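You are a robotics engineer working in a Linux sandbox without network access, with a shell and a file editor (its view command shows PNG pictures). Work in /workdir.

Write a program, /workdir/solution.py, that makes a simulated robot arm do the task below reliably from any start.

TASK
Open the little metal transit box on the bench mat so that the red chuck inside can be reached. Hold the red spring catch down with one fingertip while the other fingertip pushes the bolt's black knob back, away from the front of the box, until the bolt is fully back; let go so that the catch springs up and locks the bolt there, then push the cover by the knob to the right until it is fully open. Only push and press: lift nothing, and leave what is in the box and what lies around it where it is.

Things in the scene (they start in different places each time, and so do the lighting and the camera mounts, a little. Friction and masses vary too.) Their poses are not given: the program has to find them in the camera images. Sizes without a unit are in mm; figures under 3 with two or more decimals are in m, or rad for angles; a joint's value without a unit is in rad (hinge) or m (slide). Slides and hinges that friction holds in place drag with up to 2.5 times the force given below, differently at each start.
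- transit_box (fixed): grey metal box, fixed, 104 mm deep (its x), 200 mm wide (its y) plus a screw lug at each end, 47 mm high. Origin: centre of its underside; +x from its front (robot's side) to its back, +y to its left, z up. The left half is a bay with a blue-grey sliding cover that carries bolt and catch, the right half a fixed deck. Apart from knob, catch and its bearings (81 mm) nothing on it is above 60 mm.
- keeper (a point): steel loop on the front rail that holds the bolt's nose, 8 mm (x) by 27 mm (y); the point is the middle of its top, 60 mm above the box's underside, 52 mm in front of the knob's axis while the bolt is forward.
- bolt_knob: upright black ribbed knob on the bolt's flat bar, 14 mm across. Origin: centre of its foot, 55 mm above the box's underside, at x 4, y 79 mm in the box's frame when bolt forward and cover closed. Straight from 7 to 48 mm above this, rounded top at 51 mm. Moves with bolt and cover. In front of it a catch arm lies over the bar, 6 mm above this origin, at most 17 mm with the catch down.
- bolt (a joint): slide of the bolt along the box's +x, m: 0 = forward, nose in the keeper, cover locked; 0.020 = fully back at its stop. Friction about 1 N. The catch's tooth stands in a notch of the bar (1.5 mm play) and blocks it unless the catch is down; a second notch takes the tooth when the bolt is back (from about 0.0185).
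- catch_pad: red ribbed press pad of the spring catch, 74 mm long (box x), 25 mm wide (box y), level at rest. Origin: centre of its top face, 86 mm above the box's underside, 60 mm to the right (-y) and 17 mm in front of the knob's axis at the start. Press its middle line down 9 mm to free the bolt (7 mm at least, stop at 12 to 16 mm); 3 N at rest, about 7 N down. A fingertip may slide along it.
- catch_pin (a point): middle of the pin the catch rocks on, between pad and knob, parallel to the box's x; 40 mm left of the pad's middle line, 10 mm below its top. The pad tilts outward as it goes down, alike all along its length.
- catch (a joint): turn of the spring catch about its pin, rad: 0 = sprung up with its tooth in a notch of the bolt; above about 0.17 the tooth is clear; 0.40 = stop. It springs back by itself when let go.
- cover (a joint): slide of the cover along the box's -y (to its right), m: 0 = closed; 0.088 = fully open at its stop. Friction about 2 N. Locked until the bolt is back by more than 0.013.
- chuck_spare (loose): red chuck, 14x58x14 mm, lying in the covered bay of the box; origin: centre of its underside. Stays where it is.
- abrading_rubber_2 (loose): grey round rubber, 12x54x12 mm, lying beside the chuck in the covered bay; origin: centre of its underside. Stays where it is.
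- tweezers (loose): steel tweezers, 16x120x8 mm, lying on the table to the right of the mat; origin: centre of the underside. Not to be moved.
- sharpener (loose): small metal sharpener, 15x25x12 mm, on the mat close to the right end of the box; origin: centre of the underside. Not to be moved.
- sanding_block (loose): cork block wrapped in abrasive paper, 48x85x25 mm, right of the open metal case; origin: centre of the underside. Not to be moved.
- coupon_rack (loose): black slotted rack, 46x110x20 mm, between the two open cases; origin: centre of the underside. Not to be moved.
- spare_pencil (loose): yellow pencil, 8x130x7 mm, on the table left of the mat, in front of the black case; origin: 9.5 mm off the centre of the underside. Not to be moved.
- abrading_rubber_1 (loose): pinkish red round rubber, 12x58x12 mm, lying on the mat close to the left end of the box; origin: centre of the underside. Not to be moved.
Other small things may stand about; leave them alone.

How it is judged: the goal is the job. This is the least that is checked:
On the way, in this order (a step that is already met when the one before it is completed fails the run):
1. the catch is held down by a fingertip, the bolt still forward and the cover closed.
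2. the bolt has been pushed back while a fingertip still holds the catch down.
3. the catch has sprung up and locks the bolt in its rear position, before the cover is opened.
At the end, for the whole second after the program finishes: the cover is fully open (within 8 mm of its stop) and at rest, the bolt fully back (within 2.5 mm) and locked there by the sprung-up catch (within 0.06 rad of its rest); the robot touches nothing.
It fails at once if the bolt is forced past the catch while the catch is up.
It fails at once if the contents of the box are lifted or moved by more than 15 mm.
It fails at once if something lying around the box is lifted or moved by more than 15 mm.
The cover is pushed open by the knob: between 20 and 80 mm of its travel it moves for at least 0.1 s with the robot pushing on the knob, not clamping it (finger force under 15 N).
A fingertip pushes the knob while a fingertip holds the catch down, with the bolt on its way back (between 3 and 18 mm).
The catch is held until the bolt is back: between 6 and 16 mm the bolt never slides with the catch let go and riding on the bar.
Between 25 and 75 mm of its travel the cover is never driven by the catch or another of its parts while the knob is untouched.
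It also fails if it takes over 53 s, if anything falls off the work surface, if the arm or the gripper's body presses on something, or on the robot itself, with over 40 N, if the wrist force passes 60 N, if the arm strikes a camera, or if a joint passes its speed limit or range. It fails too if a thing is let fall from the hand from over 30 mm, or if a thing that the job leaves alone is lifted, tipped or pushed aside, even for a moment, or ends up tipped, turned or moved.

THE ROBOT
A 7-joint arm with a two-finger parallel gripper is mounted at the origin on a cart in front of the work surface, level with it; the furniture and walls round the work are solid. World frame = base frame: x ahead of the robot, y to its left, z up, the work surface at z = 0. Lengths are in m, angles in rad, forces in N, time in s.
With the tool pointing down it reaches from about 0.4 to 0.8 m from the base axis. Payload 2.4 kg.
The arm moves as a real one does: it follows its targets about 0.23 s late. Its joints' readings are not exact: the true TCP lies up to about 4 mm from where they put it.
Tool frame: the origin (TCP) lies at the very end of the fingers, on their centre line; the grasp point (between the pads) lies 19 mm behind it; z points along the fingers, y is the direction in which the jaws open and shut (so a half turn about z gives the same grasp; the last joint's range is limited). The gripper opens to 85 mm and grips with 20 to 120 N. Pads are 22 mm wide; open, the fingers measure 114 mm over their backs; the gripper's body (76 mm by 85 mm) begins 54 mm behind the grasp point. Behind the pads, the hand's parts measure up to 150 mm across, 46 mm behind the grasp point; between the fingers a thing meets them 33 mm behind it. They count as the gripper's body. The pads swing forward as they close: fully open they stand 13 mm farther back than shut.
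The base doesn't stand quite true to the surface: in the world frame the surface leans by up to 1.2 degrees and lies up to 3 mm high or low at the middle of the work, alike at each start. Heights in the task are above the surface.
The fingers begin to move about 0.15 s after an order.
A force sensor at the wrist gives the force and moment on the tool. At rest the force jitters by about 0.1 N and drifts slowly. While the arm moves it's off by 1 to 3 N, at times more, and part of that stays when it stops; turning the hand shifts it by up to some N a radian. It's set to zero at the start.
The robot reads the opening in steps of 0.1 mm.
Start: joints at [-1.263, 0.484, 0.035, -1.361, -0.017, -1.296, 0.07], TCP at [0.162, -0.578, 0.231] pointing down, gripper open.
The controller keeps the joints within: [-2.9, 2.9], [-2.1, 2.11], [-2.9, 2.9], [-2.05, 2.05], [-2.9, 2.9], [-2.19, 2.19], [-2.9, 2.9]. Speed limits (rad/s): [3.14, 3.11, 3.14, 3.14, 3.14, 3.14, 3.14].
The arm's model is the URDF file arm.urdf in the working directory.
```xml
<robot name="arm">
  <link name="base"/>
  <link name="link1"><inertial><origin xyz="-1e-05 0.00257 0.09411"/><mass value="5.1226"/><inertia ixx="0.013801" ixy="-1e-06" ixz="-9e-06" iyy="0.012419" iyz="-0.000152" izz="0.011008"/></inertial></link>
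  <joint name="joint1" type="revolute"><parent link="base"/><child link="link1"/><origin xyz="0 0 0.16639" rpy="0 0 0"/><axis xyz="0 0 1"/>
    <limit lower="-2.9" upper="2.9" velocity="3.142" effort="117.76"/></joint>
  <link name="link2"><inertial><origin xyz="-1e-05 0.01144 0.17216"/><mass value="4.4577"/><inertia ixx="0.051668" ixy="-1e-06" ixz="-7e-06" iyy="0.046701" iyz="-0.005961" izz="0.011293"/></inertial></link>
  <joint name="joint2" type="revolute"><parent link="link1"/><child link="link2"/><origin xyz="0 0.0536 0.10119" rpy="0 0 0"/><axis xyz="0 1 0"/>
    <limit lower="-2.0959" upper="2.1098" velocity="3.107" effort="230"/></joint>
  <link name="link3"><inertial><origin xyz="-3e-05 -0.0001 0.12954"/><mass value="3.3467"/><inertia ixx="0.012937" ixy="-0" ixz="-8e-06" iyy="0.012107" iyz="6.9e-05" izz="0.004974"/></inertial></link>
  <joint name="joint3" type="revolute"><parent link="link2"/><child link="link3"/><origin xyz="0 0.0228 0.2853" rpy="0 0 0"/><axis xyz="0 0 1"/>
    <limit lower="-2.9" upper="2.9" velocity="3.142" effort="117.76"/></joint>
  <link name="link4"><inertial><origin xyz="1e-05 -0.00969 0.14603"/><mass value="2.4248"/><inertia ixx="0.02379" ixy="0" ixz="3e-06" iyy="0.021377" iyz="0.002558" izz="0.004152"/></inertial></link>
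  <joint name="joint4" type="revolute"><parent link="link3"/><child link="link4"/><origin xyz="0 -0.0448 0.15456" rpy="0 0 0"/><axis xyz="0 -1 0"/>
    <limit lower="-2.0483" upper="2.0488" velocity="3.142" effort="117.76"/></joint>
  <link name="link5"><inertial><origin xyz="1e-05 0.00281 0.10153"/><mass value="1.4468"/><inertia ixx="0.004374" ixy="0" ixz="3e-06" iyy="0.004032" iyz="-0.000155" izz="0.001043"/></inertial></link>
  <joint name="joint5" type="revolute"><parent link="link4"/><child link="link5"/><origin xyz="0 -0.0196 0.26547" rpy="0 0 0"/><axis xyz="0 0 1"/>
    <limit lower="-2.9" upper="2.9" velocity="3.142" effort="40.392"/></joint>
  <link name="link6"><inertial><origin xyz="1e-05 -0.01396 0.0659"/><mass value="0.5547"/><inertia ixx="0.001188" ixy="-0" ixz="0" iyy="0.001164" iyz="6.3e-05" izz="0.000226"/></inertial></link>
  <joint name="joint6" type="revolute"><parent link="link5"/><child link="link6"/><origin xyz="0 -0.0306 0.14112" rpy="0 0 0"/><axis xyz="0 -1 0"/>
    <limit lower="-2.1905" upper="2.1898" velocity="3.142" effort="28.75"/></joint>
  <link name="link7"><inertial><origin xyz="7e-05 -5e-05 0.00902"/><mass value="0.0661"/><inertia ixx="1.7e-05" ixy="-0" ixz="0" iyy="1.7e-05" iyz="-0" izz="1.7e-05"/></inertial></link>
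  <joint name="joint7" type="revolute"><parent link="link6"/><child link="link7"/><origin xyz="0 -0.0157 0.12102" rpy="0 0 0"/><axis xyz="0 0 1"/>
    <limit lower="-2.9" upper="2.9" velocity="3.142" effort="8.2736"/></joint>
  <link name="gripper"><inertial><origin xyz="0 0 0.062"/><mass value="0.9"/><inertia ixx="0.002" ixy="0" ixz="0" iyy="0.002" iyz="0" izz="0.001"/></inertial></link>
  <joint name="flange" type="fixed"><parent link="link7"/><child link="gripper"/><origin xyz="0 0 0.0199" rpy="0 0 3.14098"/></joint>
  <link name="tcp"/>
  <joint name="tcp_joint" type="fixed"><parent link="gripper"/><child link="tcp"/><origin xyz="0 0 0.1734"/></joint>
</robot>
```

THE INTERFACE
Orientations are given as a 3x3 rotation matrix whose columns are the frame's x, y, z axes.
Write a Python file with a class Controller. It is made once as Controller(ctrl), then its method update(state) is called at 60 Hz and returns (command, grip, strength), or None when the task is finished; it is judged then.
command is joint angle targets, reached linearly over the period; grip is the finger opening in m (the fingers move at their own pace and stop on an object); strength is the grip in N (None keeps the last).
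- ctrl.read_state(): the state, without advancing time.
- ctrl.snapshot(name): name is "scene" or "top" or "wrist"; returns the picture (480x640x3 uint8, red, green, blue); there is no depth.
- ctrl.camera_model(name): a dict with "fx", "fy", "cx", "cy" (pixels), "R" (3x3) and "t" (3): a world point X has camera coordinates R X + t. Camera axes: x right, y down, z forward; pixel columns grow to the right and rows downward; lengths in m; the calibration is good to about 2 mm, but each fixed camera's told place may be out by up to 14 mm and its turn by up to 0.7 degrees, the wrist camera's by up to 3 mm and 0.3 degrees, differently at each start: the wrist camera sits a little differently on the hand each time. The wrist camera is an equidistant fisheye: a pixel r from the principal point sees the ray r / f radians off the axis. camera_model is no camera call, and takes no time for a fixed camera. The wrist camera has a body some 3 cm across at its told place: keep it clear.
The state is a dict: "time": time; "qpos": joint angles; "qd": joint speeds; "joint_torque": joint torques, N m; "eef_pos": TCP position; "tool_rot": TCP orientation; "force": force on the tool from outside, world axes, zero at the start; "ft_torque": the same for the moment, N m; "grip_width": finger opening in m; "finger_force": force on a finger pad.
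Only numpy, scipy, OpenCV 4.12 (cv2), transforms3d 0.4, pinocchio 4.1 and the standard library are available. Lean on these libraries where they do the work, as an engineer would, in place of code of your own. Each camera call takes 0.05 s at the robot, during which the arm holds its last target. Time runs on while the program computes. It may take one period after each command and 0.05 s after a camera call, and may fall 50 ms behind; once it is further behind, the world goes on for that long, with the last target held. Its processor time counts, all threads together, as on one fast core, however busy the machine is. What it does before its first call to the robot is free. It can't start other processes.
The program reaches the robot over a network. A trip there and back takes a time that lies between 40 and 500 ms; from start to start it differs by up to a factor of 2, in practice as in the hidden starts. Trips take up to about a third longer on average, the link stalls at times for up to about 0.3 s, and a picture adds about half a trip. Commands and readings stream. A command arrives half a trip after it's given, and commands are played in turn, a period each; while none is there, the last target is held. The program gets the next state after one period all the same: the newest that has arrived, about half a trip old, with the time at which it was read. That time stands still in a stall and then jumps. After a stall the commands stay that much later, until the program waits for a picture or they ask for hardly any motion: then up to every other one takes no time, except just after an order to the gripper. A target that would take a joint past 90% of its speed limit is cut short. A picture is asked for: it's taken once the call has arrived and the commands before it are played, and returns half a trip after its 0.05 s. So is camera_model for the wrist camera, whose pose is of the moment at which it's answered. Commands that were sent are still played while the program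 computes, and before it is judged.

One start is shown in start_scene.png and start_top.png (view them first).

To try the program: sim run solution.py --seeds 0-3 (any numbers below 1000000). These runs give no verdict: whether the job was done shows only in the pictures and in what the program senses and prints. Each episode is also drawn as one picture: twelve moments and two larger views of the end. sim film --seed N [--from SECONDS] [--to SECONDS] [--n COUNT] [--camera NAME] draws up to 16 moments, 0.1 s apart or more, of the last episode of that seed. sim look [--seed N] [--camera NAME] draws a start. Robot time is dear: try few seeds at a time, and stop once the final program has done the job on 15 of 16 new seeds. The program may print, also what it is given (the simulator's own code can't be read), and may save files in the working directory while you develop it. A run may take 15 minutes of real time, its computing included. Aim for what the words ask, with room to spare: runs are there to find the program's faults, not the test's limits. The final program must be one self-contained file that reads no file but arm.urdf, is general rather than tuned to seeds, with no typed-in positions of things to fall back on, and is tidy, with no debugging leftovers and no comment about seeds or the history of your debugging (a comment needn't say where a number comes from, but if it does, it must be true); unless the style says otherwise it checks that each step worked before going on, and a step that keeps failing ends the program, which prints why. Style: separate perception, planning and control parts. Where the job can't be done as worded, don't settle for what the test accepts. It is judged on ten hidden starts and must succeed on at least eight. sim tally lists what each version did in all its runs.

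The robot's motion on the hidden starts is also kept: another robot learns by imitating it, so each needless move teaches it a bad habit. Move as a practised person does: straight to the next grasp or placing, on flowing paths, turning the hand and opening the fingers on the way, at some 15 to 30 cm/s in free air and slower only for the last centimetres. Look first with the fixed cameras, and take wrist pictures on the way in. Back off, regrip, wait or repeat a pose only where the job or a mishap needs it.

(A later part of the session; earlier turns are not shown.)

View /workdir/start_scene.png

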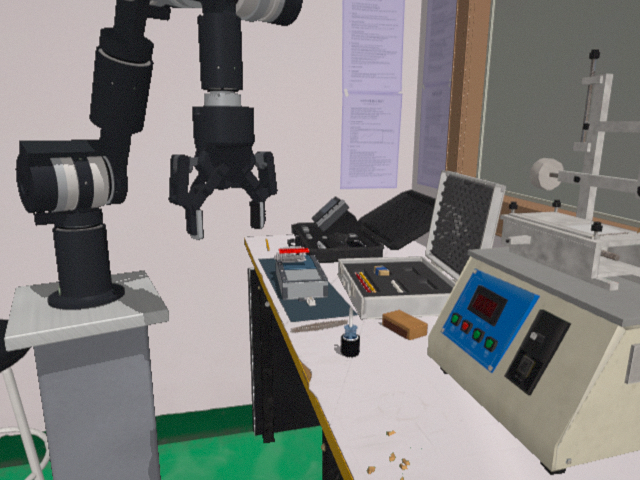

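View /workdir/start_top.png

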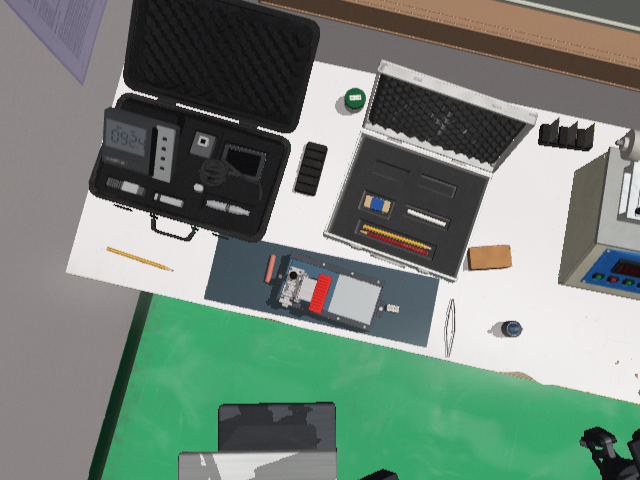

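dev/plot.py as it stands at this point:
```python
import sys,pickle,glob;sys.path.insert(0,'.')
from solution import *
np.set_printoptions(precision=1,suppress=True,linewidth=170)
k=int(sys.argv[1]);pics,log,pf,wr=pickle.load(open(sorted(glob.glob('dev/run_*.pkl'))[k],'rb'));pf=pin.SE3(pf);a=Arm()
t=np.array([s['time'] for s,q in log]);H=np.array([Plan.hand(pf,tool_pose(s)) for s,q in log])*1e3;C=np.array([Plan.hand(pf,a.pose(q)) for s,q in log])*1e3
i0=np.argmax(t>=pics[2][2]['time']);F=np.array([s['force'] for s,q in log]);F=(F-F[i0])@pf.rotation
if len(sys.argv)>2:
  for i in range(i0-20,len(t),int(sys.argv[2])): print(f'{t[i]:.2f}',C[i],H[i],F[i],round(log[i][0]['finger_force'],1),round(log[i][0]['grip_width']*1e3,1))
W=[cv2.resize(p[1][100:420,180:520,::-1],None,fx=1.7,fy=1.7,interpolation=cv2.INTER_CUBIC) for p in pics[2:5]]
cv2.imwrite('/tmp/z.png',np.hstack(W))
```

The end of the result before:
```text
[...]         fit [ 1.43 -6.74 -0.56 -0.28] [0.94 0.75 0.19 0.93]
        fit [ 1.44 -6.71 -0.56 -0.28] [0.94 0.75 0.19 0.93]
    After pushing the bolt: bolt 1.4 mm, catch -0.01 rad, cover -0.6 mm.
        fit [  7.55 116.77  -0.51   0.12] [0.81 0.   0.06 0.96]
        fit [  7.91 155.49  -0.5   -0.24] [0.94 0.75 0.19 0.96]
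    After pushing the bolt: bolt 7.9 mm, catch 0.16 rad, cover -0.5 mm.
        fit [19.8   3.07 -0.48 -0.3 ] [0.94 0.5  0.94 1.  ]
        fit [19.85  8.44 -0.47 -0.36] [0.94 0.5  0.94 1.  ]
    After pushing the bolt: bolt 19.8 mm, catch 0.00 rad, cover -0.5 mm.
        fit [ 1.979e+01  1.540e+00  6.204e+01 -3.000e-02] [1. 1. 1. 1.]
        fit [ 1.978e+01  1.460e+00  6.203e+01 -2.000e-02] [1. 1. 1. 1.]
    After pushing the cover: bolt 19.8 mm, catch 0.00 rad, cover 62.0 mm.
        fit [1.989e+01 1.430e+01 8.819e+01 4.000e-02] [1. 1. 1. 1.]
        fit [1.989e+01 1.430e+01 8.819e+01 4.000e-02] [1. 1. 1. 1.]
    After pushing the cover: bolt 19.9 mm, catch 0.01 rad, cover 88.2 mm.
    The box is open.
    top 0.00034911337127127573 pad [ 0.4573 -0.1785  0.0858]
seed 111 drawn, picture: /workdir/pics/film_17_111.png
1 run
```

```bash
cd /workdir; cat solution.py; awk 'length>112' solution.py
```

```text
"""Open the transit box: hold the catch down, push the bolt back, let go, push the cover open.

The hand points down with its jaws across the box, so that the right fingertip lands on the
catch pad while the left one stands in front of the knob.

Positions on the box are in the PAD FRAME: the box's axes, with the origin at the centre of the
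pad's top face when the cover is closed and the catch is up. Units: m, rad, s, N.
"""
from dataclasses import dataclass
from itertools import chain

import cv2
import numpy as np
import pinocchio as pin
from scipy.ndimage import map_coordinates
from scipy.optimize import least_squares, lsq_linear

RATE = 60

# The box
PAD_HEIGHT = 0.086                          # above the work surface
PAD_LENGTH, PAD_WIDTH = 0.074, 0.025
RIB_HEIGHT = 0.001                          # the pad's outline lies this far below its top
CATCH_PIN = np.array([0.0, 0.040, -0.010])
KNOB_RIM = np.array([0.017, 0.060, 0.017])  # centre of the top of the knob's straight part
KNOB_RADIUS = 0.007
BOLT_TRAVEL, COVER_TRAVEL = 0.020, 0.088

# The fingers
FINGER_WIDTH, FINGER_THICKNESS = 0.022, 0.0075
FINGER_OUTLINE_WIDTH = 0.020                # as the tip shows in a picture
FINGER_LINK, FINGER_LINK_OFFSET = 0.0575, 0.0057


class Failure(Exception):
    """A step could not be done; the message says why."""


def tip_setback(opening):
    """How far behind the TCP the fingertips stand: they swing back on a link as they open."""
    def reach(width):
        return np.sqrt(FINGER_LINK ** 2 - (width / 2 - FINGER_LINK_OFFSET) ** 2)
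    return reach(0.0) - reach(opening)


def place(pose, points):
    """Apply a pose to one point or to rows of points."""
    return np.asarray(points) @ pose.rotation.T + pose.translation


def level_pose(position, yaw):
    return pin.SE3(pin.rpy.rpyToMatrix(0.0, 0.0, float(yaw)), np.array(position, float))


def tool_pose(state):
    return pin.SE3(np.array(state["tool_rot"]), np.array(state["eef_pos"]))


# ------------------------------------------------------------------------------ perception

@dataclass
class Camera:
    focal: np.ndarray
    centre: np.ndarray
    pose: pin.SE3
    fisheye: bool

    @classmethod
    def from_model(cls, model, fisheye=False):
        pose = pin.SE3(np.array(model["R"]), np.array(model["t"])).inverse()
        return cls(np.array([model["fx"], model["fy"]]), np.array([model["cx"], model["cy"]]),
                   pose, fisheye)

    def moved(self, motion):
        return Camera(self.focal, self.centre, motion * self.pose, self.fisheye)

    def project(self, points):
        local = place(self.pose.inverse(), points)
        flat = local[:, :2] / local[:, 2:]
        if self.fisheye:
            radius = np.linalg.norm(flat, axis=1, keepdims=True) + 1e-12
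            flat = flat * np.arctan(radius) / radius
        return flat * self.focal + self.centre

    def on_level(self, pixels, height):
        """Where the rays of some pixels meet a level plane."""
        flat = (pixels - self.centre) / self.focal
        if self.fisheye:
            angle = np.linalg.norm(flat, axis=1, keepdims=True) + 1e-12
            flat = flat * np.tan(angle) / angle
        rays = np.c_[flat, np.ones(len(flat))] @ self.pose.rotation.T
        eye = self.pose.translation
        return eye + rays * (height - eye[2]) / rays[:, 2:]


@dataclass
class Edge:
    """Points along a silhouette edge of a model, and the way out of the body at each."""
    points: np.ndarray
    outward: np.ndarray
    shade: str      # the entry of shades() in which the body is brighter than its background

    def moved(self, motion):
        return Edge(place(motion, self.points), self.outward @ motion.rotation.T, self.shade)


@dataclass
class Mechanism:
    bolt: float = 0.0
    catch: float = 0.0
    cover: float = 0.0

    def __str__(self):
        return (f"bolt {1e3 * self.bolt:.1f} mm, catch {self.catch:.2f} rad, "
                f"cover {1e3 * self.cover:.1f} mm")


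def shades(image):
    red, green, blue = cv2.split(image.astype(np.float32))
    return {"red": red - (green + blue) / 2, "dark": -(red + green + blue) / 3, "not green": red - green}


def straight_edge(start, end, outward, shade, count=16):
    return Edge(np.linspace(start, end, count), np.tile(np.array(outward, float), (count, 1)), shade)


def trace_edge(edge, camera, shade, reach):
    """Seek an edge up to `reach` pixels from where the model puts it.

    Returns the pixels found, the edge's normals there, and which of them show a clear step.
    """
    pixels = camera.project(edge.points)
    normals = np.gradient(pixels, axis=0) @ [[0.0, -1.0], [1.0, 0.0]]
    out = camera.project(edge.points + 1e-3 * edge.outward) - pixels
    normals *= np.sign(np.sum(normals * out, axis=1, keepdims=True))
    normals /= np.linalg.norm(normals, axis=1, keepdims=True)
    offsets = np.arange(-reach - 1, reach + 1.01, 0.25)
    samples = pixels[:, None] + offsets[None, :, None] * normals[:, None]
    profile = map_coordinates(shade, [samples[..., 1], samples[..., 0]], order=1, mode="nearest")
    drop, offsets = profile[:, :-8] - profile[:, 8:], offsets[4:-4]
    step = drop.max(axis=1)
    near_peak = np.abs(offsets - offsets[drop.argmax(axis=1), None]) <= 1.5
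    weight = near_peak * np.maximum(drop - step[:, None] / 2, 0) + 1e-9
    shift = weight @ offsets / weight.sum(axis=1)
    return pixels + shift[:, None] * normals, normals, step > 15


def fit_edges(model, guess, camera, picture, reaches=(8, 4, 2.5)):
    """Adjust the parameters of model(parameters) -> [Edge] until it lies on the picture's edges.

    Returns the parameters and, for each edge, the share of its points that the picture bears out.
    """
    params = np.array(guess, float)
    for reach in reaches:
        edges = model(params)
        traces = [trace_edge(edge, camera, picture[edge.shade], reach) for edge in edges]
        pixels, normals, seen = (np.concatenate(column) for column in zip(*traces))

        def misses(x):
            points = np.vstack([edge.points for edge in model(x)])
            return np.sum((camera.project(points) - pixels) * normals, axis=1) * seen

        start = params
        loss = "cauchy" if reach == reaches[-1] else "soft_l1"
        params = start + least_squares(lambda change: misses(start + change), np.zeros(len(start)),
                                       loss=loss, f_scale=0.6, x_scale=0.01, ftol=1e-4, max_nfev=15).x
    good = seen & (np.abs(misses(params)) < 1.0)
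    ends = np.cumsum([len(edge.points) for edge in edges])[:-1]
    return params, np.array([part.mean() for part in np.split(good, ends)])


def finger_edges(opening):
    """The fingertips' outline in the tool frame, as seen from the wrist camera's (+x) side."""
    x, z, edges = FINGER_OUTLINE_WIDTH / 2, -tip_setback(opening), []
    for side in (1, -1):
        inner, outer = side * opening / 2, side * (opening / 2 + FINGER_THICKNESS)
        trim = side * 0.0015
        edges += [
            straight_edge((x, inner + trim, z), (x, outer - trim, z), (0, 0, 1), "not green"),
            straight_edge((x - 0.003, inner, z), (0.005 - x, inner, z), (0, -side, 0), "not green"),
            straight_edge((x, outer, z - 0.001), (x, outer, z - 0.005), (0, side, 0), "not green"),
        ]
    return edges


def calibrate_wrist(image, camera, opening):
    """Correct the place of the wrist camera, given in the tool frame, by the fingertips it sees."""
    outline = finger_edges(opening)

    def model(x):
        return [edge.moved(level_pose(x[:3], x[3])) for edge in outline]

    x, support = fit_edges(model, np.zeros(4), camera, shades(image), reaches=(12, 8, 4, 2.5))
    if support.mean() < 0.6 or np.abs(x[:3]).max() > 0.006:
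        return None
    return camera.moved(level_pose(x[:3], x[3]).inverse())


def box_edges(pad_frame, mechanism, eye):
    """The pad's back, right and front edges and the half of the knob's rim away from the eye."""
    x, y, z, trim = PAD_LENGTH / 2, PAD_WIDTH / 2, -RIB_HEIGHT, 0.003
    cover = pad_frame * level_pose((0.0, -mechanism.cover, 0.0), 0.0)
    rock = pin.rpy.rpyToMatrix(float(mechanism.catch), 0.0, 0.0)
    pad = cover * pin.SE3(rock, CATCH_PIN - rock @ CATCH_PIN)
    edges = [edge.moved(pad) for edge in (
        straight_edge((x, y - trim, z), (x, trim - y, z), (1, 0, 0), "red"),
        straight_edge((x - trim, -y, z), (trim - x, -y, z), (0, -1, 0), "red", 24),
        straight_edge((-x, y - trim, z), (-x, trim - y, z), (-1, 0, 0), "red"))]
    knob = place(cover, KNOB_RIM + (mechanism.bolt, 0, 0))
    away = knob - eye - 0.015 * pad_frame.rotation[:, 0]    # from straight above: the front half
    angles = np.arctan2(away[1], away[0]) + np.linspace(-1.6, 1.6, 28)
    radial = np.c_[np.cos(angles), np.sin(angles), np.zeros(len(angles))]
    return edges + [Edge(knob + KNOB_RADIUS * radial, radial, "dark")]


def find_pad(image, camera):
    """Rough pad frame, from the red patch that has the pad's size; the box's front faces the robot."""
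    red, green, blue = cv2.split(image.astype(np.float32))
    mask = ((red > 40) & (red > 2.2 * np.maximum(green, blue))).astype(np.uint8)
    outlines, _ = cv2.findContours(mask, cv2.RETR_EXTERNAL, cv2.CHAIN_APPROX_NONE)
    best, least = None, 0.5
    for outline in outlines:
        if cv2.contourArea(outline) < 100:
            continue
        points = camera.on_level(outline[:, 0].astype(float), PAD_HEIGHT)[:, :2]
        corners = cv2.boxPoints(cv2.minAreaRect((1e3 * points).astype(np.float32))) / 1e3
        across, along = sorted(np.diff(corners[:3], axis=0), key=np.linalg.norm)
        misfit = (abs(np.linalg.norm(along) / PAD_LENGTH - 1) * 2
                  + abs(np.linalg.norm(across) / PAD_WIDTH - 1))
        if misfit < least:
            centre = corners.mean(axis=0)
            along = along * np.sign(along @ centre)
            best, least = level_pose((*centre, PAD_HEIGHT), np.arctan2(along[1], along[0])), misfit
    return best


def refine_pad(image, camera, rough):
    """Exact pad frame from a wrist picture of the closed box, or None if its edges don't fit."""
    def frame(x):
        return rough * level_pose(x[:3], x[3])

    x, support = fit_edges(lambda x: box_edges(frame(x), Mechanism(), camera.pose.translation),
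                           np.zeros(4), camera, shades(image))
    return frame(x) if support.min() > 0.4 and abs(x[2]) < 0.015 else None


def read_mechanism(image, camera, pad_frame):
    """Bolt, catch and cover as a wrist picture shows them, or None if they can't be made out."""
    picture, eye = shades(image), camera.pose.translation
    grid = np.mgrid[0:BOLT_TRAVEL + 1e-4:0.001, 0:COVER_TRAVEL + 1e-4:0.001].reshape(2, -1).T
    knobs = place(pad_frame, KNOB_RIM + np.c_[grid[:, 0], -grid[:, 1], np.zeros(len(grid))])
    angles = np.linspace(-1.6, 1.6, 13)
    radial = -np.c_[np.cos(angles), np.sin(angles), np.zeros(len(angles))] @ pad_frame.rotation.T

    def darkness(radius):
        u, v = camera.project((knobs[:, None] + radius * radial).reshape(-1, 3)).T
        return map_coordinates(picture["dark"], [v, u], order=0).reshape(len(knobs), -1)

    def model(x):
        """The last parameter takes up what the pad frame is out by along the box's x."""
        return box_edges(pad_frame * level_pose((x[3], 0, 0), 0), Mechanism(*x[:3]), eye)

    rim_contrast = np.minimum(darkness(KNOB_RADIUS - 0.001) - darkness(KNOB_RADIUS + 0.0015), 40)
    bolt, cover = grid[rim_contrast.mean(axis=1).argmax()]
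    fits = [fit_edges(model, (bolt, catch, cover, 0), camera, picture, reaches=(5, 2.5))
            for catch in (0.0, 0.17)]
    x, support = max(fits, key=lambda fit: fit[1].sum())
    return Mechanism(*x[:3]) if support[-1] > 0.4 and support[:-1].sum() > 1.0 else None


# -------------------------------------------------------------------------------- planning

class Arm:
    """Kinematics of the arm."""

    def __init__(self):
        self.model = pin.buildModelFromUrdf("arm.urdf")
        self.data = self.model.createData()
        self.tcp = self.model.getFrameId("tcp")
        self.limits = self.model.lowerPositionLimit + 0.02, self.model.upperPositionLimit - 0.02

    def pose(self, q):
        pin.framesForwardKinematics(self.model, self.data, q)
        return self.data.oMf[self.tcp].copy()

    def jacobian(self, q):
        return pin.computeFrameJacobian(self.model, self.data, np.asarray(q), self.tcp, pin.LOCAL_WORLD_ALIGNED)

    def speed(self, q, qd):
        return np.linalg.norm(self.jacobian(q)[:3] @ qd)

    def solve(self, goal, q):
        """Joints near q for a TCP pose. At a joint's limit the hand tilts so as to keep its place."""
        weight = np.array([1, 1, 1, 0.02, 0.02, 0.02])
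        free = np.arange(7) != 2    # the third joint stays put, which keeps the elbow up
        lower, upper = self.limits
        for _ in range(40):
            now = self.pose(q)
            error = np.r_[goal.translation - now.translation, pin.log3(goal.rotation @ now.rotation.T)]
            bounds = np.maximum(lower - q, -0.3)[free], np.minimum(upper - q, 0.3)[free]
            step = lsq_linear(weight[:, None] * self.jacobian(q)[:, free], weight * error, bounds, method="bvls").x
            q = q + np.insert(step, 2, 0.0)
            if np.abs(step).max() < 1e-4:
                break
        return q


def progress(t, duration, ramp):
    """Share of a move done at times t: smooth ramps at both ends, steady speed between."""
    def run_up(t):
        t = np.maximum(t, 0)
        rising = np.minimum(t, ramp)
        return (rising - ramp / np.pi * np.sin(np.pi * rising / ramp)) / 2 + t - rising
    return (run_up(t) - run_up(t - duration + ramp)) / (duration - ramp)


@dataclass
class Stroke:
    """One straight part of a move; strokes that overlap in time blend into a flowing path."""
    shift: tuple
    start: float
    duration: float
    ramp: float = 0.35


def blend(origin, strokes):
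    """Samples, one per period, of the sum of some strokes."""
    t = np.arange(1, np.ceil(RATE * max(s.start + s.duration for s in strokes)) + 1) / RATE
    return origin + sum(np.outer(progress(t - s.start, s.duration, min(s.ramp, s.duration / 2)),
                                 s.shift) for s in strokes)


class Plan:
    """Paths of the hand: rows of (x, y, z) in the pad frame, of the point midway between the tips."""

    OPENING = 0.054         # one fingertip on the pad's middle line, the other in line with the knob
    FREE_SPEED, COVER_SPEED, BOLT_SPEED, CREEP_SPEED = 0.29, 0.10, 0.024, 0.008
    LOOKOUT = np.array([-0.025, 0.012, 0.075])
    CLEAR_HEIGHT = 0.0055   # tips above the sprung-up pad, yet beside the knob's straight part
    GAP = 0.0055            # between finger and knob when they are not to touch
    OVERRUN = 0.012         # how far past a stop the target may creep, as the arm gives under load
    # Where the left finger touches the knob: with its edge from the front, with its face from the left.
    AT_FRONT = KNOB_RIM[:2] - (KNOB_RADIUS + FINGER_WIDTH / 2, (OPENING + FINGER_THICKNESS) / 2)
    AT_SIDE = KNOB_RIM[:2] + (-0.003, KNOB_RADIUS - OPENING / 2)

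    @classmethod
    def tcp(cls, pad_frame, hand):
        """TCP pose for a place of the hand: pointing down, the camera towards the box's back."""
        return pad_frame * pin.SE3(np.diag([1.0, -1.0, -1.0]), hand - (0, 0, tip_setback(cls.OPENING)))

    @classmethod
    def hand(cls, pad_frame, tcp):
        return pad_frame.actInv(tcp.translation) + (0, 0, tip_setback(cls.OPENING))

    @classmethod
    def swing(cls, arm, q, goal):
        """Joint path through free air to a TCP pose."""
        end = arm.solve(goal, q)
        route = [arm.pose(qi).translation for qi in np.linspace(q, end, 10)]
        length = np.linalg.norm(np.diff(route, axis=0), axis=1).sum()
        return blend(q, [Stroke(end - q, 0, length / cls.FREE_SPEED + 0.5, ramp=0.5)])

    @classmethod
    def press(cls, hand, mechanism, depth):
        """Down in front of the knob and on to the pad, slowly for the last of the way."""
        x, y = cls.AT_FRONT + (mechanism.bolt - cls.GAP, -mechanism.cover) - hand[:2]
        slow_from = min(hand[2], 0.006)
        return blend(hand, [Stroke((x, y, 0), 0, 0.55),
                            Stroke((0, 0, slow_from - hand[2]), 0.05, 0.7),
                            Stroke((0, 0, -depth - slow_from), 0.45, 0.7, ramp=0.25)])

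    @classmethod
    def deepen(cls, hand, depth):
        return blend(hand, [Stroke((0, 0, -depth - hand[2]), 0, 0.3)])

    @classmethod
    def creep(cls, direction, start):
        """The slow end of a push, which lasts until the stop is felt."""
        return Stroke(cls.OVERRUN * np.array(direction), start, cls.OVERRUN / cls.CREEP_SPEED + 0.25, ramp=0.25)

    @classmethod
    def push_bolt(cls, hand, depth):
        """Along the pressed pad to the bolt's stop."""
        x = cls.AT_FRONT[0] + BOLT_TRAVEL - hand[0]
        duration = abs(x) / cls.BOLT_SPEED + 0.25
        return blend(hand, [Stroke((0, 0, -depth - hand[2]), 0, 0.25),
                            Stroke((x, 0, 0), 0, duration, ramp=0.25),
                            cls.creep((1, 0, 0), start=duration - 0.25)])

    @classmethod
    def release(cls, hand, touching, mechanism):
        """Off the knob, up off the pad, and left: from there the camera sees both."""
        y = cls.AT_SIDE[1] + cls.GAP - mechanism.cover
        return blend(hand, [Stroke((touching[0] - cls.GAP - hand[0], 0, 0), 0, 0.35),
                            Stroke((0, 0, cls.CLEAR_HEIGHT - hand[2]), 0.05, 0.5),
                            Stroke((0, y - hand[1], 0), 0.38, 0.45)])

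    @classmethod
    def push_cover(cls, hand, mechanism):
        """In beside the knob, then to the right up to the cover's stop."""
        x, y = cls.AT_SIDE + (mechanism.bolt, -COVER_TRAVEL) - hand[:2]
        duration = abs(y) / cls.COVER_SPEED + 0.45
        return blend(hand, [Stroke((x, 0, 0), 0, 0.5),
                            Stroke((0, y, 0), 0.3, duration, ramp=0.45),
                            cls.creep((0, -1, 0), start=duration + 0.05)])

    @classmethod
    def withdraw(cls, hand, touching):
        """Off the knob, up and towards the robot: from there the camera sees the whole cover."""
        x, _, z = cls.LOOKOUT - hand
        return blend(hand, [Stroke((0, touching[1] + cls.GAP + 0.003 - hand[1], 0), 0, 0.35),
                            Stroke((0, 0, z), 0.18, 0.7),
                            Stroke((x, 0, 0), 0.28, 0.6)])

    @classmethod
    def rise(cls, hand):
        return blend(hand, [Stroke((0, 0, cls.LOOKOUT[2] - hand[2]), 0, 0.9)])

    @classmethod
    def return_to_side(cls, hand, mechanism):
        """From above down to the knob's left side again."""
        x, y = cls.AT_SIDE + (mechanism.bolt, cls.GAP - mechanism.cover) - hand[:2]
        return blend(hand, [Stroke((x, y, 0), 0, 0.7),
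                            Stroke((0, 0, cls.CLEAR_HEIGHT - hand[2]), 0.35, 0.8)])


# --------------------------------------------------------------------------------- control

class Controller:
    """Runs the job as a generator that yields one joint target per period."""

    TRIES = 3
    GRIP_STRENGTH = 80.0
    LEAD = 0.08             # targets run this far ahead of the path, to make up some of the arm's lag
    PRESS_DEPTH, FREEING_DEPTH = 0.009, 0.007
    TOUCH_LOAD = 1.0        # finger loads: first touch,
    BOLT_STOP_LOAD = 5.0    # the bolt's stop (on top of the catch's spring),
    COVER_STOP_LOAD = 9.0   # and the cover's stop
    CRASH_FORCE = 35.0      # at the wrist

    def __init__(self, ctrl):
        self.ctrl = ctrl
        self.arm = Arm()
        self.state = None
        self.q = None               # where the joints were last sent
        self.wrist = None           # the wrist camera, in the tool frame
        self.pad_frame = None
        self.pad_top = None         # height in the pad frame at which a fingertip first felt the pad
        self.job = self.open_box()

    def update(self, state):
        self.state = state
        try:
            return next(self.job), Plan.OPENING, self.GRIP_STRENGTH
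        except StopIteration:
            return None
        except Failure as failure:
            print(f"Stopped: {failure}.")
            return None

    # The job

    def open_box(self):
        self.q = np.array(self.state["qpos"], float)
        rough = self.survey()
        yield from self.locate_box(rough)
        mechanism = yield from self.draw_bolt()
        yield from self.slide_cover(mechanism)
        print("The box is open.")

    def survey(self):
        """Find the box from above and calibrate the wrist camera, before the arm moves."""
        top = Camera.from_model(self.ctrl.camera_model("top"))
        rough = self.keep_looking("top", lambda image: find_pad(image, top))
        if rough is None:
            raise Failure("the red catch pad is not to be seen from above")
        told = Camera.from_model(self.ctrl.camera_model("wrist"), fisheye=True)
        told = told.moved(tool_pose(self.ctrl.read_state()).inverse())
        self.wrist = self.keep_looking(
            "wrist", lambda image: calibrate_wrist(image, told, self.state["grip_width"]))
        if self.wrist is None:
            print("The fingertips could not be made out; going by the wrist camera's told place.")
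            self.wrist = told
        return rough

    def locate_box(self, rough):
        """Swing over the box and measure it with the wrist camera."""
        for _ in range(self.TRIES):
            for q in Plan.swing(self.arm, self.q, Plan.tcp(rough, Plan.LOOKOUT)):
                yield self.target(q)
            yield from self.settle()
            image = self.ctrl.snapshot("wrist")
            camera = self.wrist_camera()
            rough = find_pad(image, camera) or rough
            self.pad_frame = refine_pad(image, camera, rough)
            if self.pad_frame is not None:
                return
        raise Failure("pad and knob could not be measured with the wrist camera")

    def draw_bolt(self):
        """Hold the catch down, push the bolt back, let go, and see that the bolt is locked."""
        mechanism = Mechanism()
        for attempt in range(self.TRIES):
            depth = yield from self.press_catch(mechanism, self.PRESS_DEPTH + 0.001 * attempt)
            limit = self.finger_load() + self.BOLT_STOP_LOAD + 2.0 * attempt
            yield from self.advance(Plan.push_bolt(self.sent(), depth), until=lambda: self.finger_load() > limit)
            yield from self.follow(Plan.release(self.sent(), self.reached(), mechanism))
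            mechanism = yield from self.inspect()
            print(f"After pushing the bolt: {mechanism}.")
            if mechanism.bolt > BOLT_TRAVEL - 0.003 and mechanism.catch < 0.09:
                return mechanism
        raise Failure("the bolt would not go back and lock")

    def press_catch(self, mechanism, depth):
        """Press the pad `depth` below where it is first felt; returns that depth in the pad frame."""
        def held():
            return (self.pad_top is not None and self.finger_load() > 3 * self.TOUCH_LOAD
                    and self.pad_top - self.reached()[2] > self.FREEING_DEPTH)

        path = Plan.press(self.sent(), mechanism, depth - (self.pad_top or 0.0))
        for _ in range(self.TRIES):
            for target in chain(self.advance(path), self.wait(held, 0.8)):
                if self.pad_top is None and self.finger_load() > self.TOUCH_LOAD:
                    self.pad_top = self.reached()[2]
                yield target
            if self.pad_top is not None and self.pad_top > Plan.CLEAR_HEIGHT:
                yield from self.give_up("a finger met something above the catch pad")
            if held():
                return depth - self.pad_top
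            path = Plan.deepen(self.sent(), 0.002 - self.sent()[2])
        yield from self.give_up("the catch could not be pressed down")

    def slide_cover(self, mechanism):
        """Push the cover open by the knob, let go, and see that it is open."""
        for attempt in range(self.TRIES):
            if attempt:
                yield from self.advance(Plan.return_to_side(self.sent(), mechanism))
            limit = self.COVER_STOP_LOAD + 2.0 * attempt
            yield from self.advance(Plan.push_cover(self.sent(), mechanism), until=lambda: self.finger_load() > limit)
            yield from self.follow(Plan.withdraw(self.sent(), self.reached()))
            mechanism = yield from self.inspect()
            print(f"After pushing the cover: {mechanism}.")
            if mechanism.cover > COVER_TRAVEL - 0.004:
                return
        raise Failure("the cover would not open fully")

    # Sensing

    def keep_looking(self, name, find):
        for _ in range(self.TRIES):
            found = find(self.ctrl.snapshot(name))
            if found is not None:
                return found
        return None

    def wrist_camera(self):
        return self.wrist.moved(tool_pose(self.ctrl.read_state()))

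    def inspect(self):
        yield from self.settle()
        mechanism = self.keep_looking(
            "wrist", lambda image: read_mechanism(image, self.wrist_camera(), self.pad_frame))
        if mechanism is None:
            raise Failure("knob and catch could not be made out in the wrist picture")
        return mechanism

    def sent(self):
        return Plan.hand(self.pad_frame, self.arm.pose(self.q))

    def reached(self):
        return Plan.hand(self.pad_frame, tool_pose(self.state))

    def finger_load(self):
        """Load on both fingertips together; the reading is their mean."""
        return 2 * self.state["finger_force"]

    # Moving

    def target(self, q):
        ahead = q + (q - self.q) * self.LEAD * RATE
        self.q = q
        return np.clip(ahead, *self.arm.limits)

    def follow(self, path):
        """Follow a path of the hand."""
        for hand in path:
            yield self.target(self.arm.solve(Plan.tcp(self.pad_frame, hand), self.q))

    def advance(self, path, until=lambda: False):
        """Follow a path towards the box with an eye on the wrist force, until a condition is met."""
        for hand in path:
            if until():
                return
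            if np.linalg.norm(self.state["force"]) > self.CRASH_FORCE:
                yield from self.give_up("the hand ran into something")
            yield from self.follow([hand])

    def give_up(self, reason):
        """Take the load off, rise clear of the box and end the job."""
        self.q = np.array(self.state["qpos"], float)
        yield from self.follow(Plan.rise(self.sent()))
        raise Failure(reason)

    def wait(self, condition, timeout):
        for _ in range(round(timeout * RATE)):
            if condition():
                return
            yield self.q

    def settle(self):
        """Hold the target until the arm has arrived and is still enough for a picture."""
        def still():
            return (np.linalg.norm(goal - self.state["eef_pos"]) < 0.0025
                    and self.arm.speed(self.state["qpos"], self.state["qd"]) < 0.006)

        goal = self.arm.pose(self.q).translation
        yield from self.wait(still, 1.2)
            step = lsq_linear(weight[:, None] * self.jacobian(q)[:, free], weight * error, bounds, method="bvls").x
            yield from self.advance(Plan.push_bolt(self.sent(), depth), until=lambda: self.finger_load() > limit)
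            yield from self.advance(Plan.push_cover(self.sent(), mechanism), until=lambda: self.finger_load() > limit)
```

```bash
cd /workdir; python - <<'E'
s=open('solution.py').read()
def rep(a,b):
    global s
    assert s.count(a)==1,a
    s=s.replace(a,b)
rep('''            for target in chain(self.advance(path), self.wait(held, 0.8)):
                if self.pad_top is None and self.finger_load() > self.TOUCH_LOAD:
                    self.pad_top = self.reached()[2]
                yield target
''','''            yield from self.feel_for_pad(chain(self.advance(path), self.wait(held, 0.8)))
''')
rep('''    def keep_looking(self''','''    def feel_for_pad(self, targets):
        """Pass targets on, and note the height at which a fingertip first meets the pad."""
        free = self.reached()[2]
        for target in targets:
            if self.pad_top is None:
                height = self.reached()[2]
                if self.finger_load() > self.TOUCH_LOAD:
                    # It lies between two readings; where a stall parts them, go by the camera.
                    self.pad_top = min(max(0.0, height), free)
                free = height
            yield target

    def keep_looking(self''')
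rep('''            step = lsq_linear(weight[:, None] * self.jacobian(q)[:, free], weight * error, bounds, method="bvls").x''','''            jacobian = weight[:, None] * self.jacobian(q)[:, free]
            step = lsq_linear(jacobian, weight * error, bounds, method="bvls").x''')
rep('''        return pin.computeFrameJacobian(self.model, self.data, np.asarray(q), self.tcp, pin.LOCAL_WORLD_ALIGNED)''','''        return pin.computeFrameJacobian(self.model, self.data, np.asarray(q), self.tcp,
                                        pin.LOCAL_WORLD_ALIGNED)''')
rep('''        return Stroke(cls.OVERRUN * np.array(direction), start, cls.OVERRUN / cls.CREEP_SPEED + 0.25, ramp=0.25)''','''        duration = cls.OVERRUN / cls.CREEP_SPEED + 0.25
        return Stroke(cls.OVERRUN * np.array(direction), start, duration, ramp=0.25)''')
rep("Plan.push_bolt(self.sent(), depth), until=lambda: self.finger_load() > limit)","Plan.push_bolt(self.sent(), depth), limit)")
rep("Plan.push_cover(self.sent(), mechanism), until=lambda: self.finger_load() > limit)","Plan.push_cover(self.sent(), mechanism), limit)")
rep('''path, until=lambda: False):
        """Follow a path towards the box with an eye on the wrist force, until a condition is met."""''','''path, load_limit=np.inf):
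        """Follow a path towards the box, minding the wrist force, until the fingers bear a given load."""''')
rep("            if until():","            if self.finger_load() > load_limit:")
rep("mechanism.bolt > BOLT_TRAVEL - 0.003 and mechanism.catch < 0.09","mechanism.locked_back")
rep("mechanism.cover > COVER_TRAVEL - 0.004","mechanism.open")
rep('''    cover: float = 0.0

''','''    cover: float = 0.0

    @property
    def locked_back(self):
        """The catch stands at about 0.16 rad if its tooth rides on the bar instead."""
        return self.bolt > BOLT_TRAVEL - 0.0025 and self.catch < 0.08

    @property
    def open(self):
        return self.cover > COVER_TRAVEL - 0.004

''')
rep('''def shades(image):
''','''def shades(image):
    """One-channel pictures in which pad, knob and fingers (over the green floor) stand out."""
''')
open('solution.py','w').write(s)
E
python - <<'E'
import sys,pickle,glob;sys.path.insert(0,'/workdir')
import os;os.chdir('/workdir')
from solution import *
for f in sorted(glob.glob('dev/run_*.pkl')):
    pics,log,pf,wr=pickle.load(open(f,'rb'));pf=pin.SE3(pf)
    H=np.array([Plan.hand(pf,tool_pose(s)) for s,q in log])*1e3;ff=np.array([2*s['finger_force'] for s,q in log])
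    k=(H[:,0]>25)&(H[:,2]<9)&(H[:,1]>-44)&(H[:,1]<39)
    if k.any(): print(ff[k].max().round(1),np.median(ff[k]).round(1),H[k,2].min().round(1),H[k,2].max().round(1))
E
sim run solution.py --seeds 500-507 | grep -v drawn
```

```text
4.8 4.7 5.1 5.5
4.4 4.1 5.1 8.6
4.4 4.4 4.8 8.2
6.1 5.3 4.6 8.9
5.5 5.4 4.6 5.0
4.3 3.2 5.1 8.3
3.6 3.3 5.1 8.6
4.5 3.6 5.2 8.5
4.5 2.1 4.8 8.7
seed 500: ran (12.7 s)
  peaks (forces smoothed over 0.04 s; joint_speed as a share of its limit): {'wrist_N': 19.92, 'joint_speed': 0.18}
  printed:
    After pushing the bolt: bolt 19.6 mm, catch -0.01 rad, cover -0.6 mm.
    After pushing the cover: bolt 19.5 mm, catch 0.01 rad, cover 88.2 mm.
    The box is open.
seed 501: ran (12.86 s)
  peaks (forces smoothed over 0.04 s; joint_speed as a share of its limit): {'wrist_N': 19.34, 'joint_speed': 0.18}
  printed:
    After pushing the bolt: bolt 20.0 mm, catch 0.02 rad, cover -0.5 mm.
    After pushing the cover: bolt 19.9 mm, catch 0.01 rad, cover 88.1 mm.
    The box is open.
seed 502: ran (12.87 s)
  peaks (forces smoothed over 0.04 s; joint_speed as a share of its limit): {'wrist_N': 25.28, 'joint_speed': 0.18}
  printed:
    After pushing the bolt: bolt 19.8 mm, catch -0.01 rad, cover -0.7 mm.
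    After pushing the cover: bolt 19.8 mm, catch 0.01 rad, cover 88.2 mm.
    The box is open.
seed 503: ran (12.22 s)
  peaks (forces smoothed over 0.04 s; joint_speed as a share of its limit): {'wrist_N': 18.86, 'joint_speed': 0.18}
  printed:
    After pushing the bolt: bolt 19.4 mm, catch 0.00 rad, cover -0.5 mm.
    After pushing the cover: bolt 19.4 mm, catch 0.02 rad, cover 88.0 mm.
    The box is open.
seed 504: ran (12.98 s)
  peaks (forces smoothed over 0.04 s; joint_speed as a share of its limit): {'wrist_N': 19.94, 'joint_speed': 0.18}
  printed:
    After pushing the bolt: bolt 19.9 mm, catch -0.00 rad, cover -0.0 mm.
    After pushing the cover: bolt 19.9 mm, catch 0.01 rad, cover 88.3 mm.
    The box is open.
seed 505: ran (12.49 s)
  peaks (forces smoothed over 0.04 s; joint_speed as a share of its limit): {'wrist_N': 20.59, 'joint_speed': 0.18}
  printed:
    After pushing the bolt: bolt 19.5 mm, catch -0.02 rad, cover -0.6 mm.
    After pushing the cover: bolt 19.8 mm, catch -0.00 rad, cover 88.1 mm.
    The box is open.
seed 506: ran (12.31 s)
  peaks (forces smoothed over 0.04 s; joint_speed as a share of its limit): {'wrist_N': 19.31, 'joint_speed': 0.18}
  printed:
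    After pushing the bolt: bolt 19.7 mm, catch -0.02 rad, cover -0.8 mm.
    After pushing the cover: bolt 19.7 mm, catch 0.00 rad, cover 88.0 mm.
    The box is open.
seed 507: ran (12.36 s)
  peaks (forces smoothed over 0.04 s; joint_speed as a share of its limit): {'wrist_N': 18.47, 'joint_speed': 0.18}
  printed:
    After pushing the bolt: bolt 20.1 mm, catch 0.03 rad, cover -0.2 mm.
    After pushing the cover: bolt 19.8 mm, catch 0.02 rad, cover 88.3 mm.
    The box is open.
8 run
```

```bash
cd /workdir; sim run solution.py --seeds 508-515 | grep -v "printed"; sim tally; python - <<'E'
import cv2,glob,numpy as np
T=[]
for s in range(500,516):
    im=cv2.imread(glob.glob(f'pics/film_*_{s}.png')[0]);T.append(im[775:975,110:510])
cv2.imwrite('/tmp/z.png',np.vstack([np.hstack(T[i:i+4]) for i in range(0,16,4)]))
E
cp pics/film_*_502.png /tmp/y.png
```

View /tmp/z.png

View /tmp/y.png

```text
seed 508: ran (12.6 s)
  peaks (forces smoothed over 0.04 s; joint_speed as a share of its limit): {'wrist_N': 20.68, 'joint_speed': 0.18}
    After pushing the bolt: bolt 19.9 mm, catch -0.01 rad, cover -0.3 mm.
    After pushing the cover: bolt 20.0 mm, catch 0.01 rad, cover 88.3 mm.
    The box is open.
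seed 509: ran (12.33 s)
  peaks (forces smoothed over 0.04 s; joint_speed as a share of its limit): {'wrist_N': 20.26, 'joint_speed': 0.18}
    After pushing the bolt: bolt 19.6 mm, catch 0.01 rad, cover -0.5 mm.
    After pushing the cover: bolt 19.7 mm, catch 0.03 rad, cover 88.3 mm.
    The box is open.
seed 510: ran (12.72 s)
  peaks (forces smoothed over 0.04 s; joint_speed as a share of its limit): {'wrist_N': 20.47, 'joint_speed': 0.18}
    After pushing the bolt: bolt 19.5 mm, catch 0.00 rad, cover -0.9 mm.
    After pushing the cover: bolt 19.2 mm, catch 0.01 rad, cover 87.9 mm.
    The box is open.
seed 511: ran (12.52 s)
  peaks (forces smoothed over 0.04 s; joint_speed as a share of its limit): {'wrist_N': 20.69, 'joint_speed': 0.18}
    After pushing the bolt: bolt 19.3 mm, catch -0.01 rad, cover -0.7 mm.
    After pushing the cover: bolt 19.3 mm, catch 0.00 rad, cover 88.1 mm.
    The box is open.
seed 512: ran (12.07 s)
  peaks (forces smoothed over 0.04 s; joint_speed as a share of its limit): {'wrist_N': 20.2, 'joint_speed': 0.18}
    After pushing the bolt: bolt 19.6 mm, catch 0.01 rad, cover -0.9 mm.
    After pushing the cover: bolt 19.4 mm, catch 0.00 rad, cover 87.9 mm.
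    The box is open.
seed 513: ran (12.75 s)
  peaks (forces smoothed over 0.04 s; joint_speed as a share of its limit): {'wrist_N': 19.77, 'joint_speed': 0.18}
    After pushing the bolt: bolt 19.4 mm, catch 0.00 rad, cover -0.1 mm.
    After pushing the cover: bolt 19.3 mm, catch 0.02 rad, cover 88.2 mm.
    The box is open.
seed 514: ran (12.62 s)
  peaks (forces smoothed over 0.04 s; joint_speed as a share of its limit): {'wrist_N': 19.94, 'joint_speed': 0.19}
    After pushing the bolt: bolt 20.0 mm, catch -0.00 rad, cover -0.4 mm.
    After pushing the cover: bolt 20.0 mm, catch 0.02 rad, cover 88.2 mm.
    The box is open.
seed 515: ran (12.78 s)
  peaks (forces smoothed over 0.04 s; joint_speed as a share of its limit): {'wrist_N': 24.98, 'joint_speed': 0.19}
    After pushing the bolt: bolt 19.6 mm, catch 0.02 rad, cover -0.7 mm.
    After pushing the cover: bolt 19.2 mm, catch 0.01 rad, cover 88.0 mm.
    The box is open.
seed 508 drawn, picture: /workdir/pics/film_33_508.png
seed 509 drawn, picture: /workdir/pics/film_33_509.png
seed 510 drawn, picture: /workdir/pics/film_33_510.png
seed 511 drawn, picture: /workdir/pics/film_33_511.png
seed 512 drawn, picture: /workdir/pics/film_33_512.png
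seed 513 drawn, picture: /workdir/pics/film_33_513.png
seed 514 drawn, picture: /workdir/pics/film_33_514.png
seed 515 drawn, picture: /workdir/pics/film_33_515.png
8 run
version 1, dev/probe.py: 1 runs, on seeds 1; peak wrist force 0 N, highest fall 0 mm, largest shift of a thing to be left alone 0 mm
version 2, dev/snap.py: 6 runs, on seeds 2-7; peak wrist force 0 N, highest fall 0 mm, largest shift of a thing to be left alone 0 mm
version 3, dev/w.py: 1 runs, on seeds 1; peak wrist force 16 N, highest fall 0 mm, largest shift of a thing to be left alone 0 mm
version 4, dev/w.py: 4 runs, on seeds 2-5; peak wrist force 24 N, highest fall 0 mm, largest shift of a thing to be left alone 0 mm
version 5, dev/w.py: 3 runs, on seeds 101,116-117; peak wrist force 26 N, highest fall 0 mm, largest shift of a thing to be left alone 0 mm
version 6, dev/faults.py: 1 runs, on seeds 111; peak wrist force 44 N, highest fall 0 mm, largest shift of a thing to be left alone 0 mm
version 7, dev/faults.py: 1 runs, on seeds 111; peak wrist force 32 N, highest fall 0 mm, largest shift of a thing to be left alone 0 mm
version 8, solution.py as it stands: 16 runs, on seeds 500-515; peak wrist force 25 N, highest fall 0 mm, largest shift of a thing to be left alone 0 mm
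```

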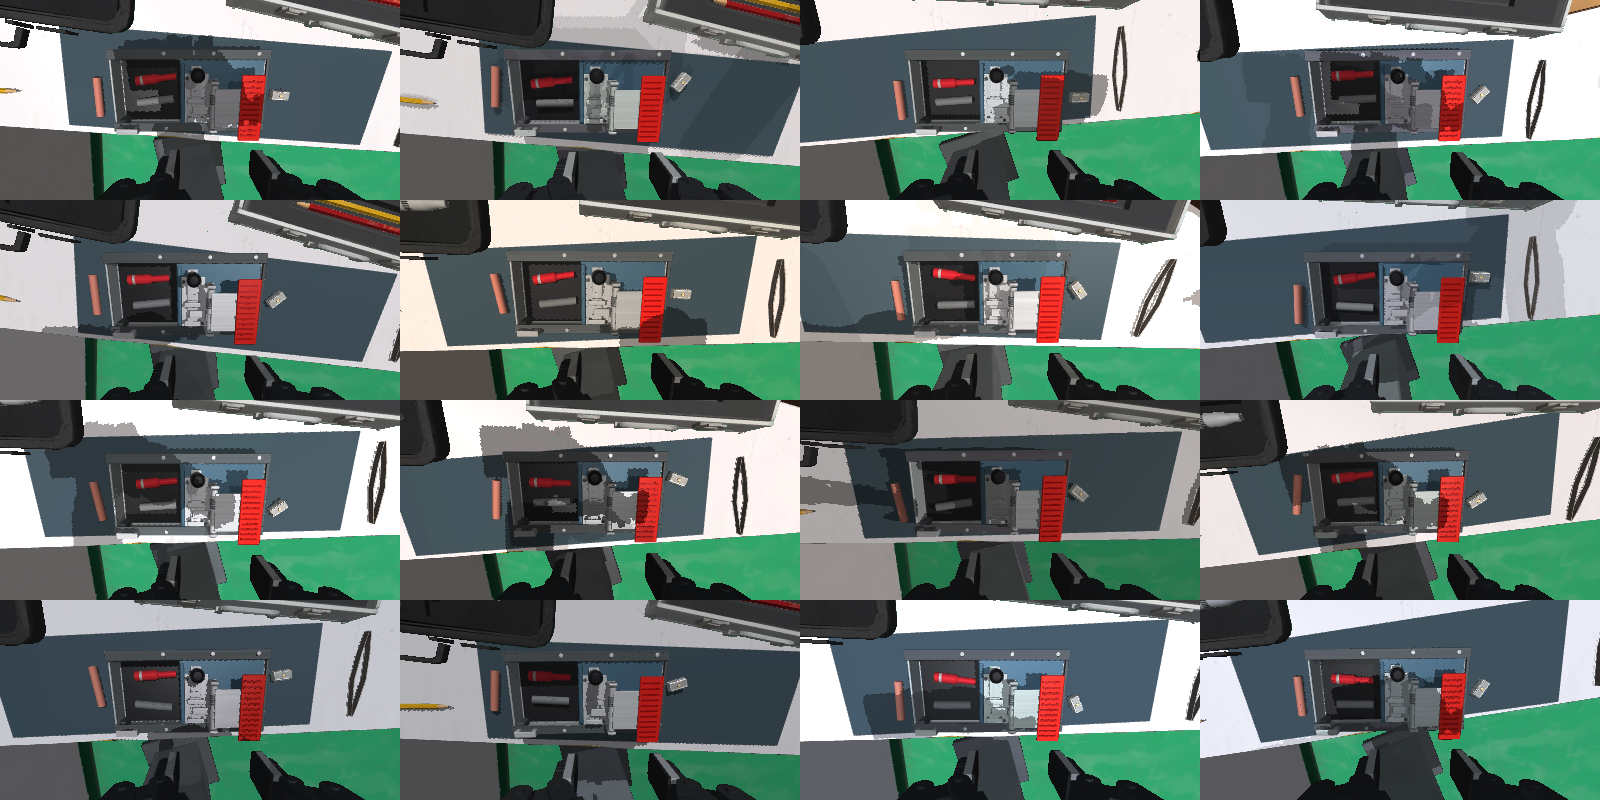

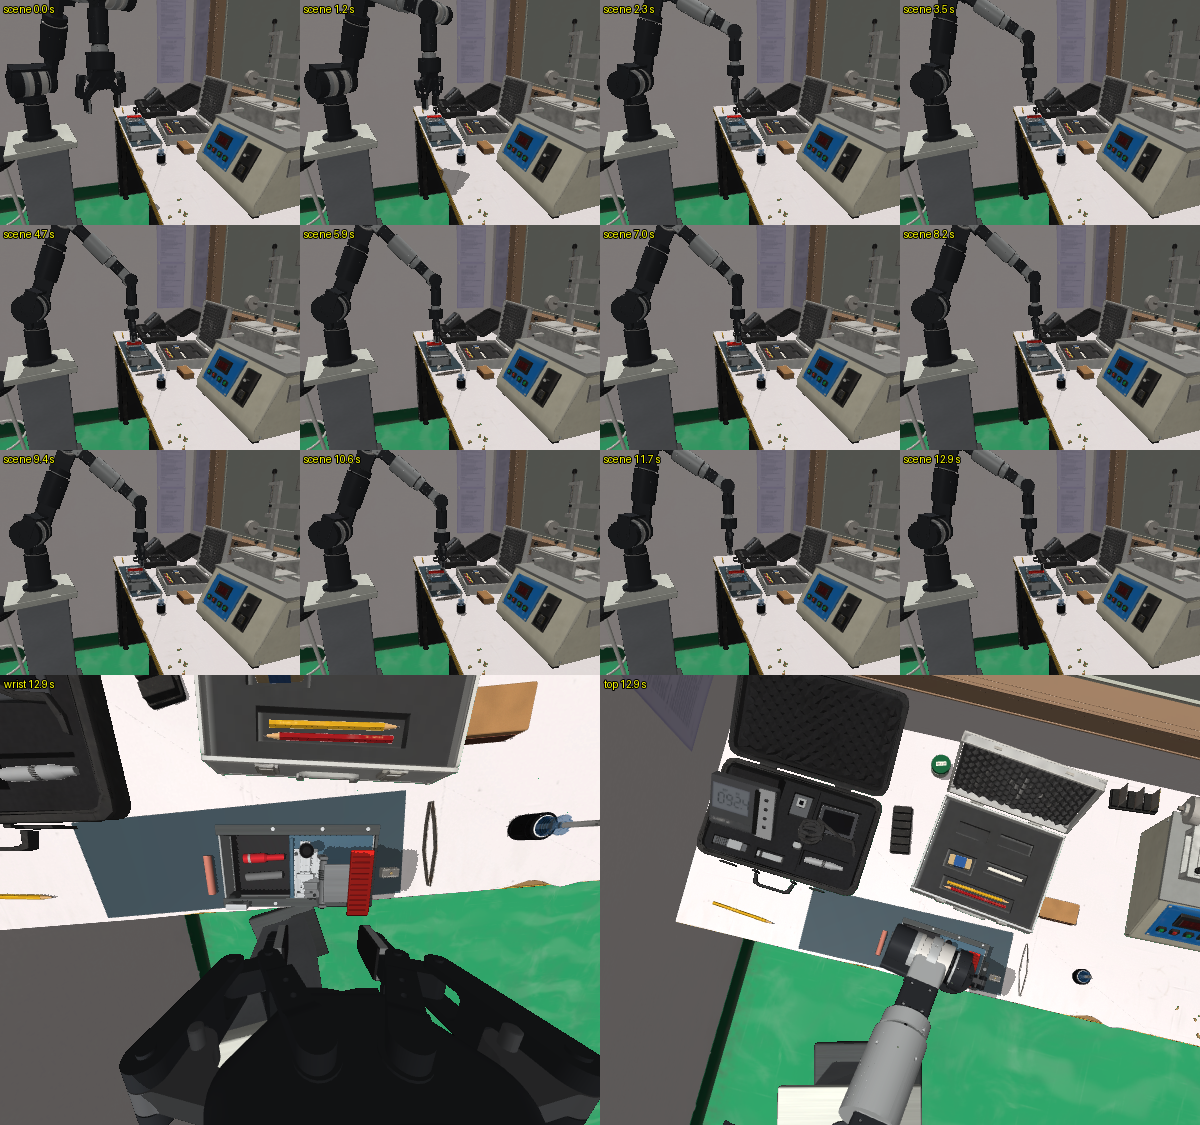

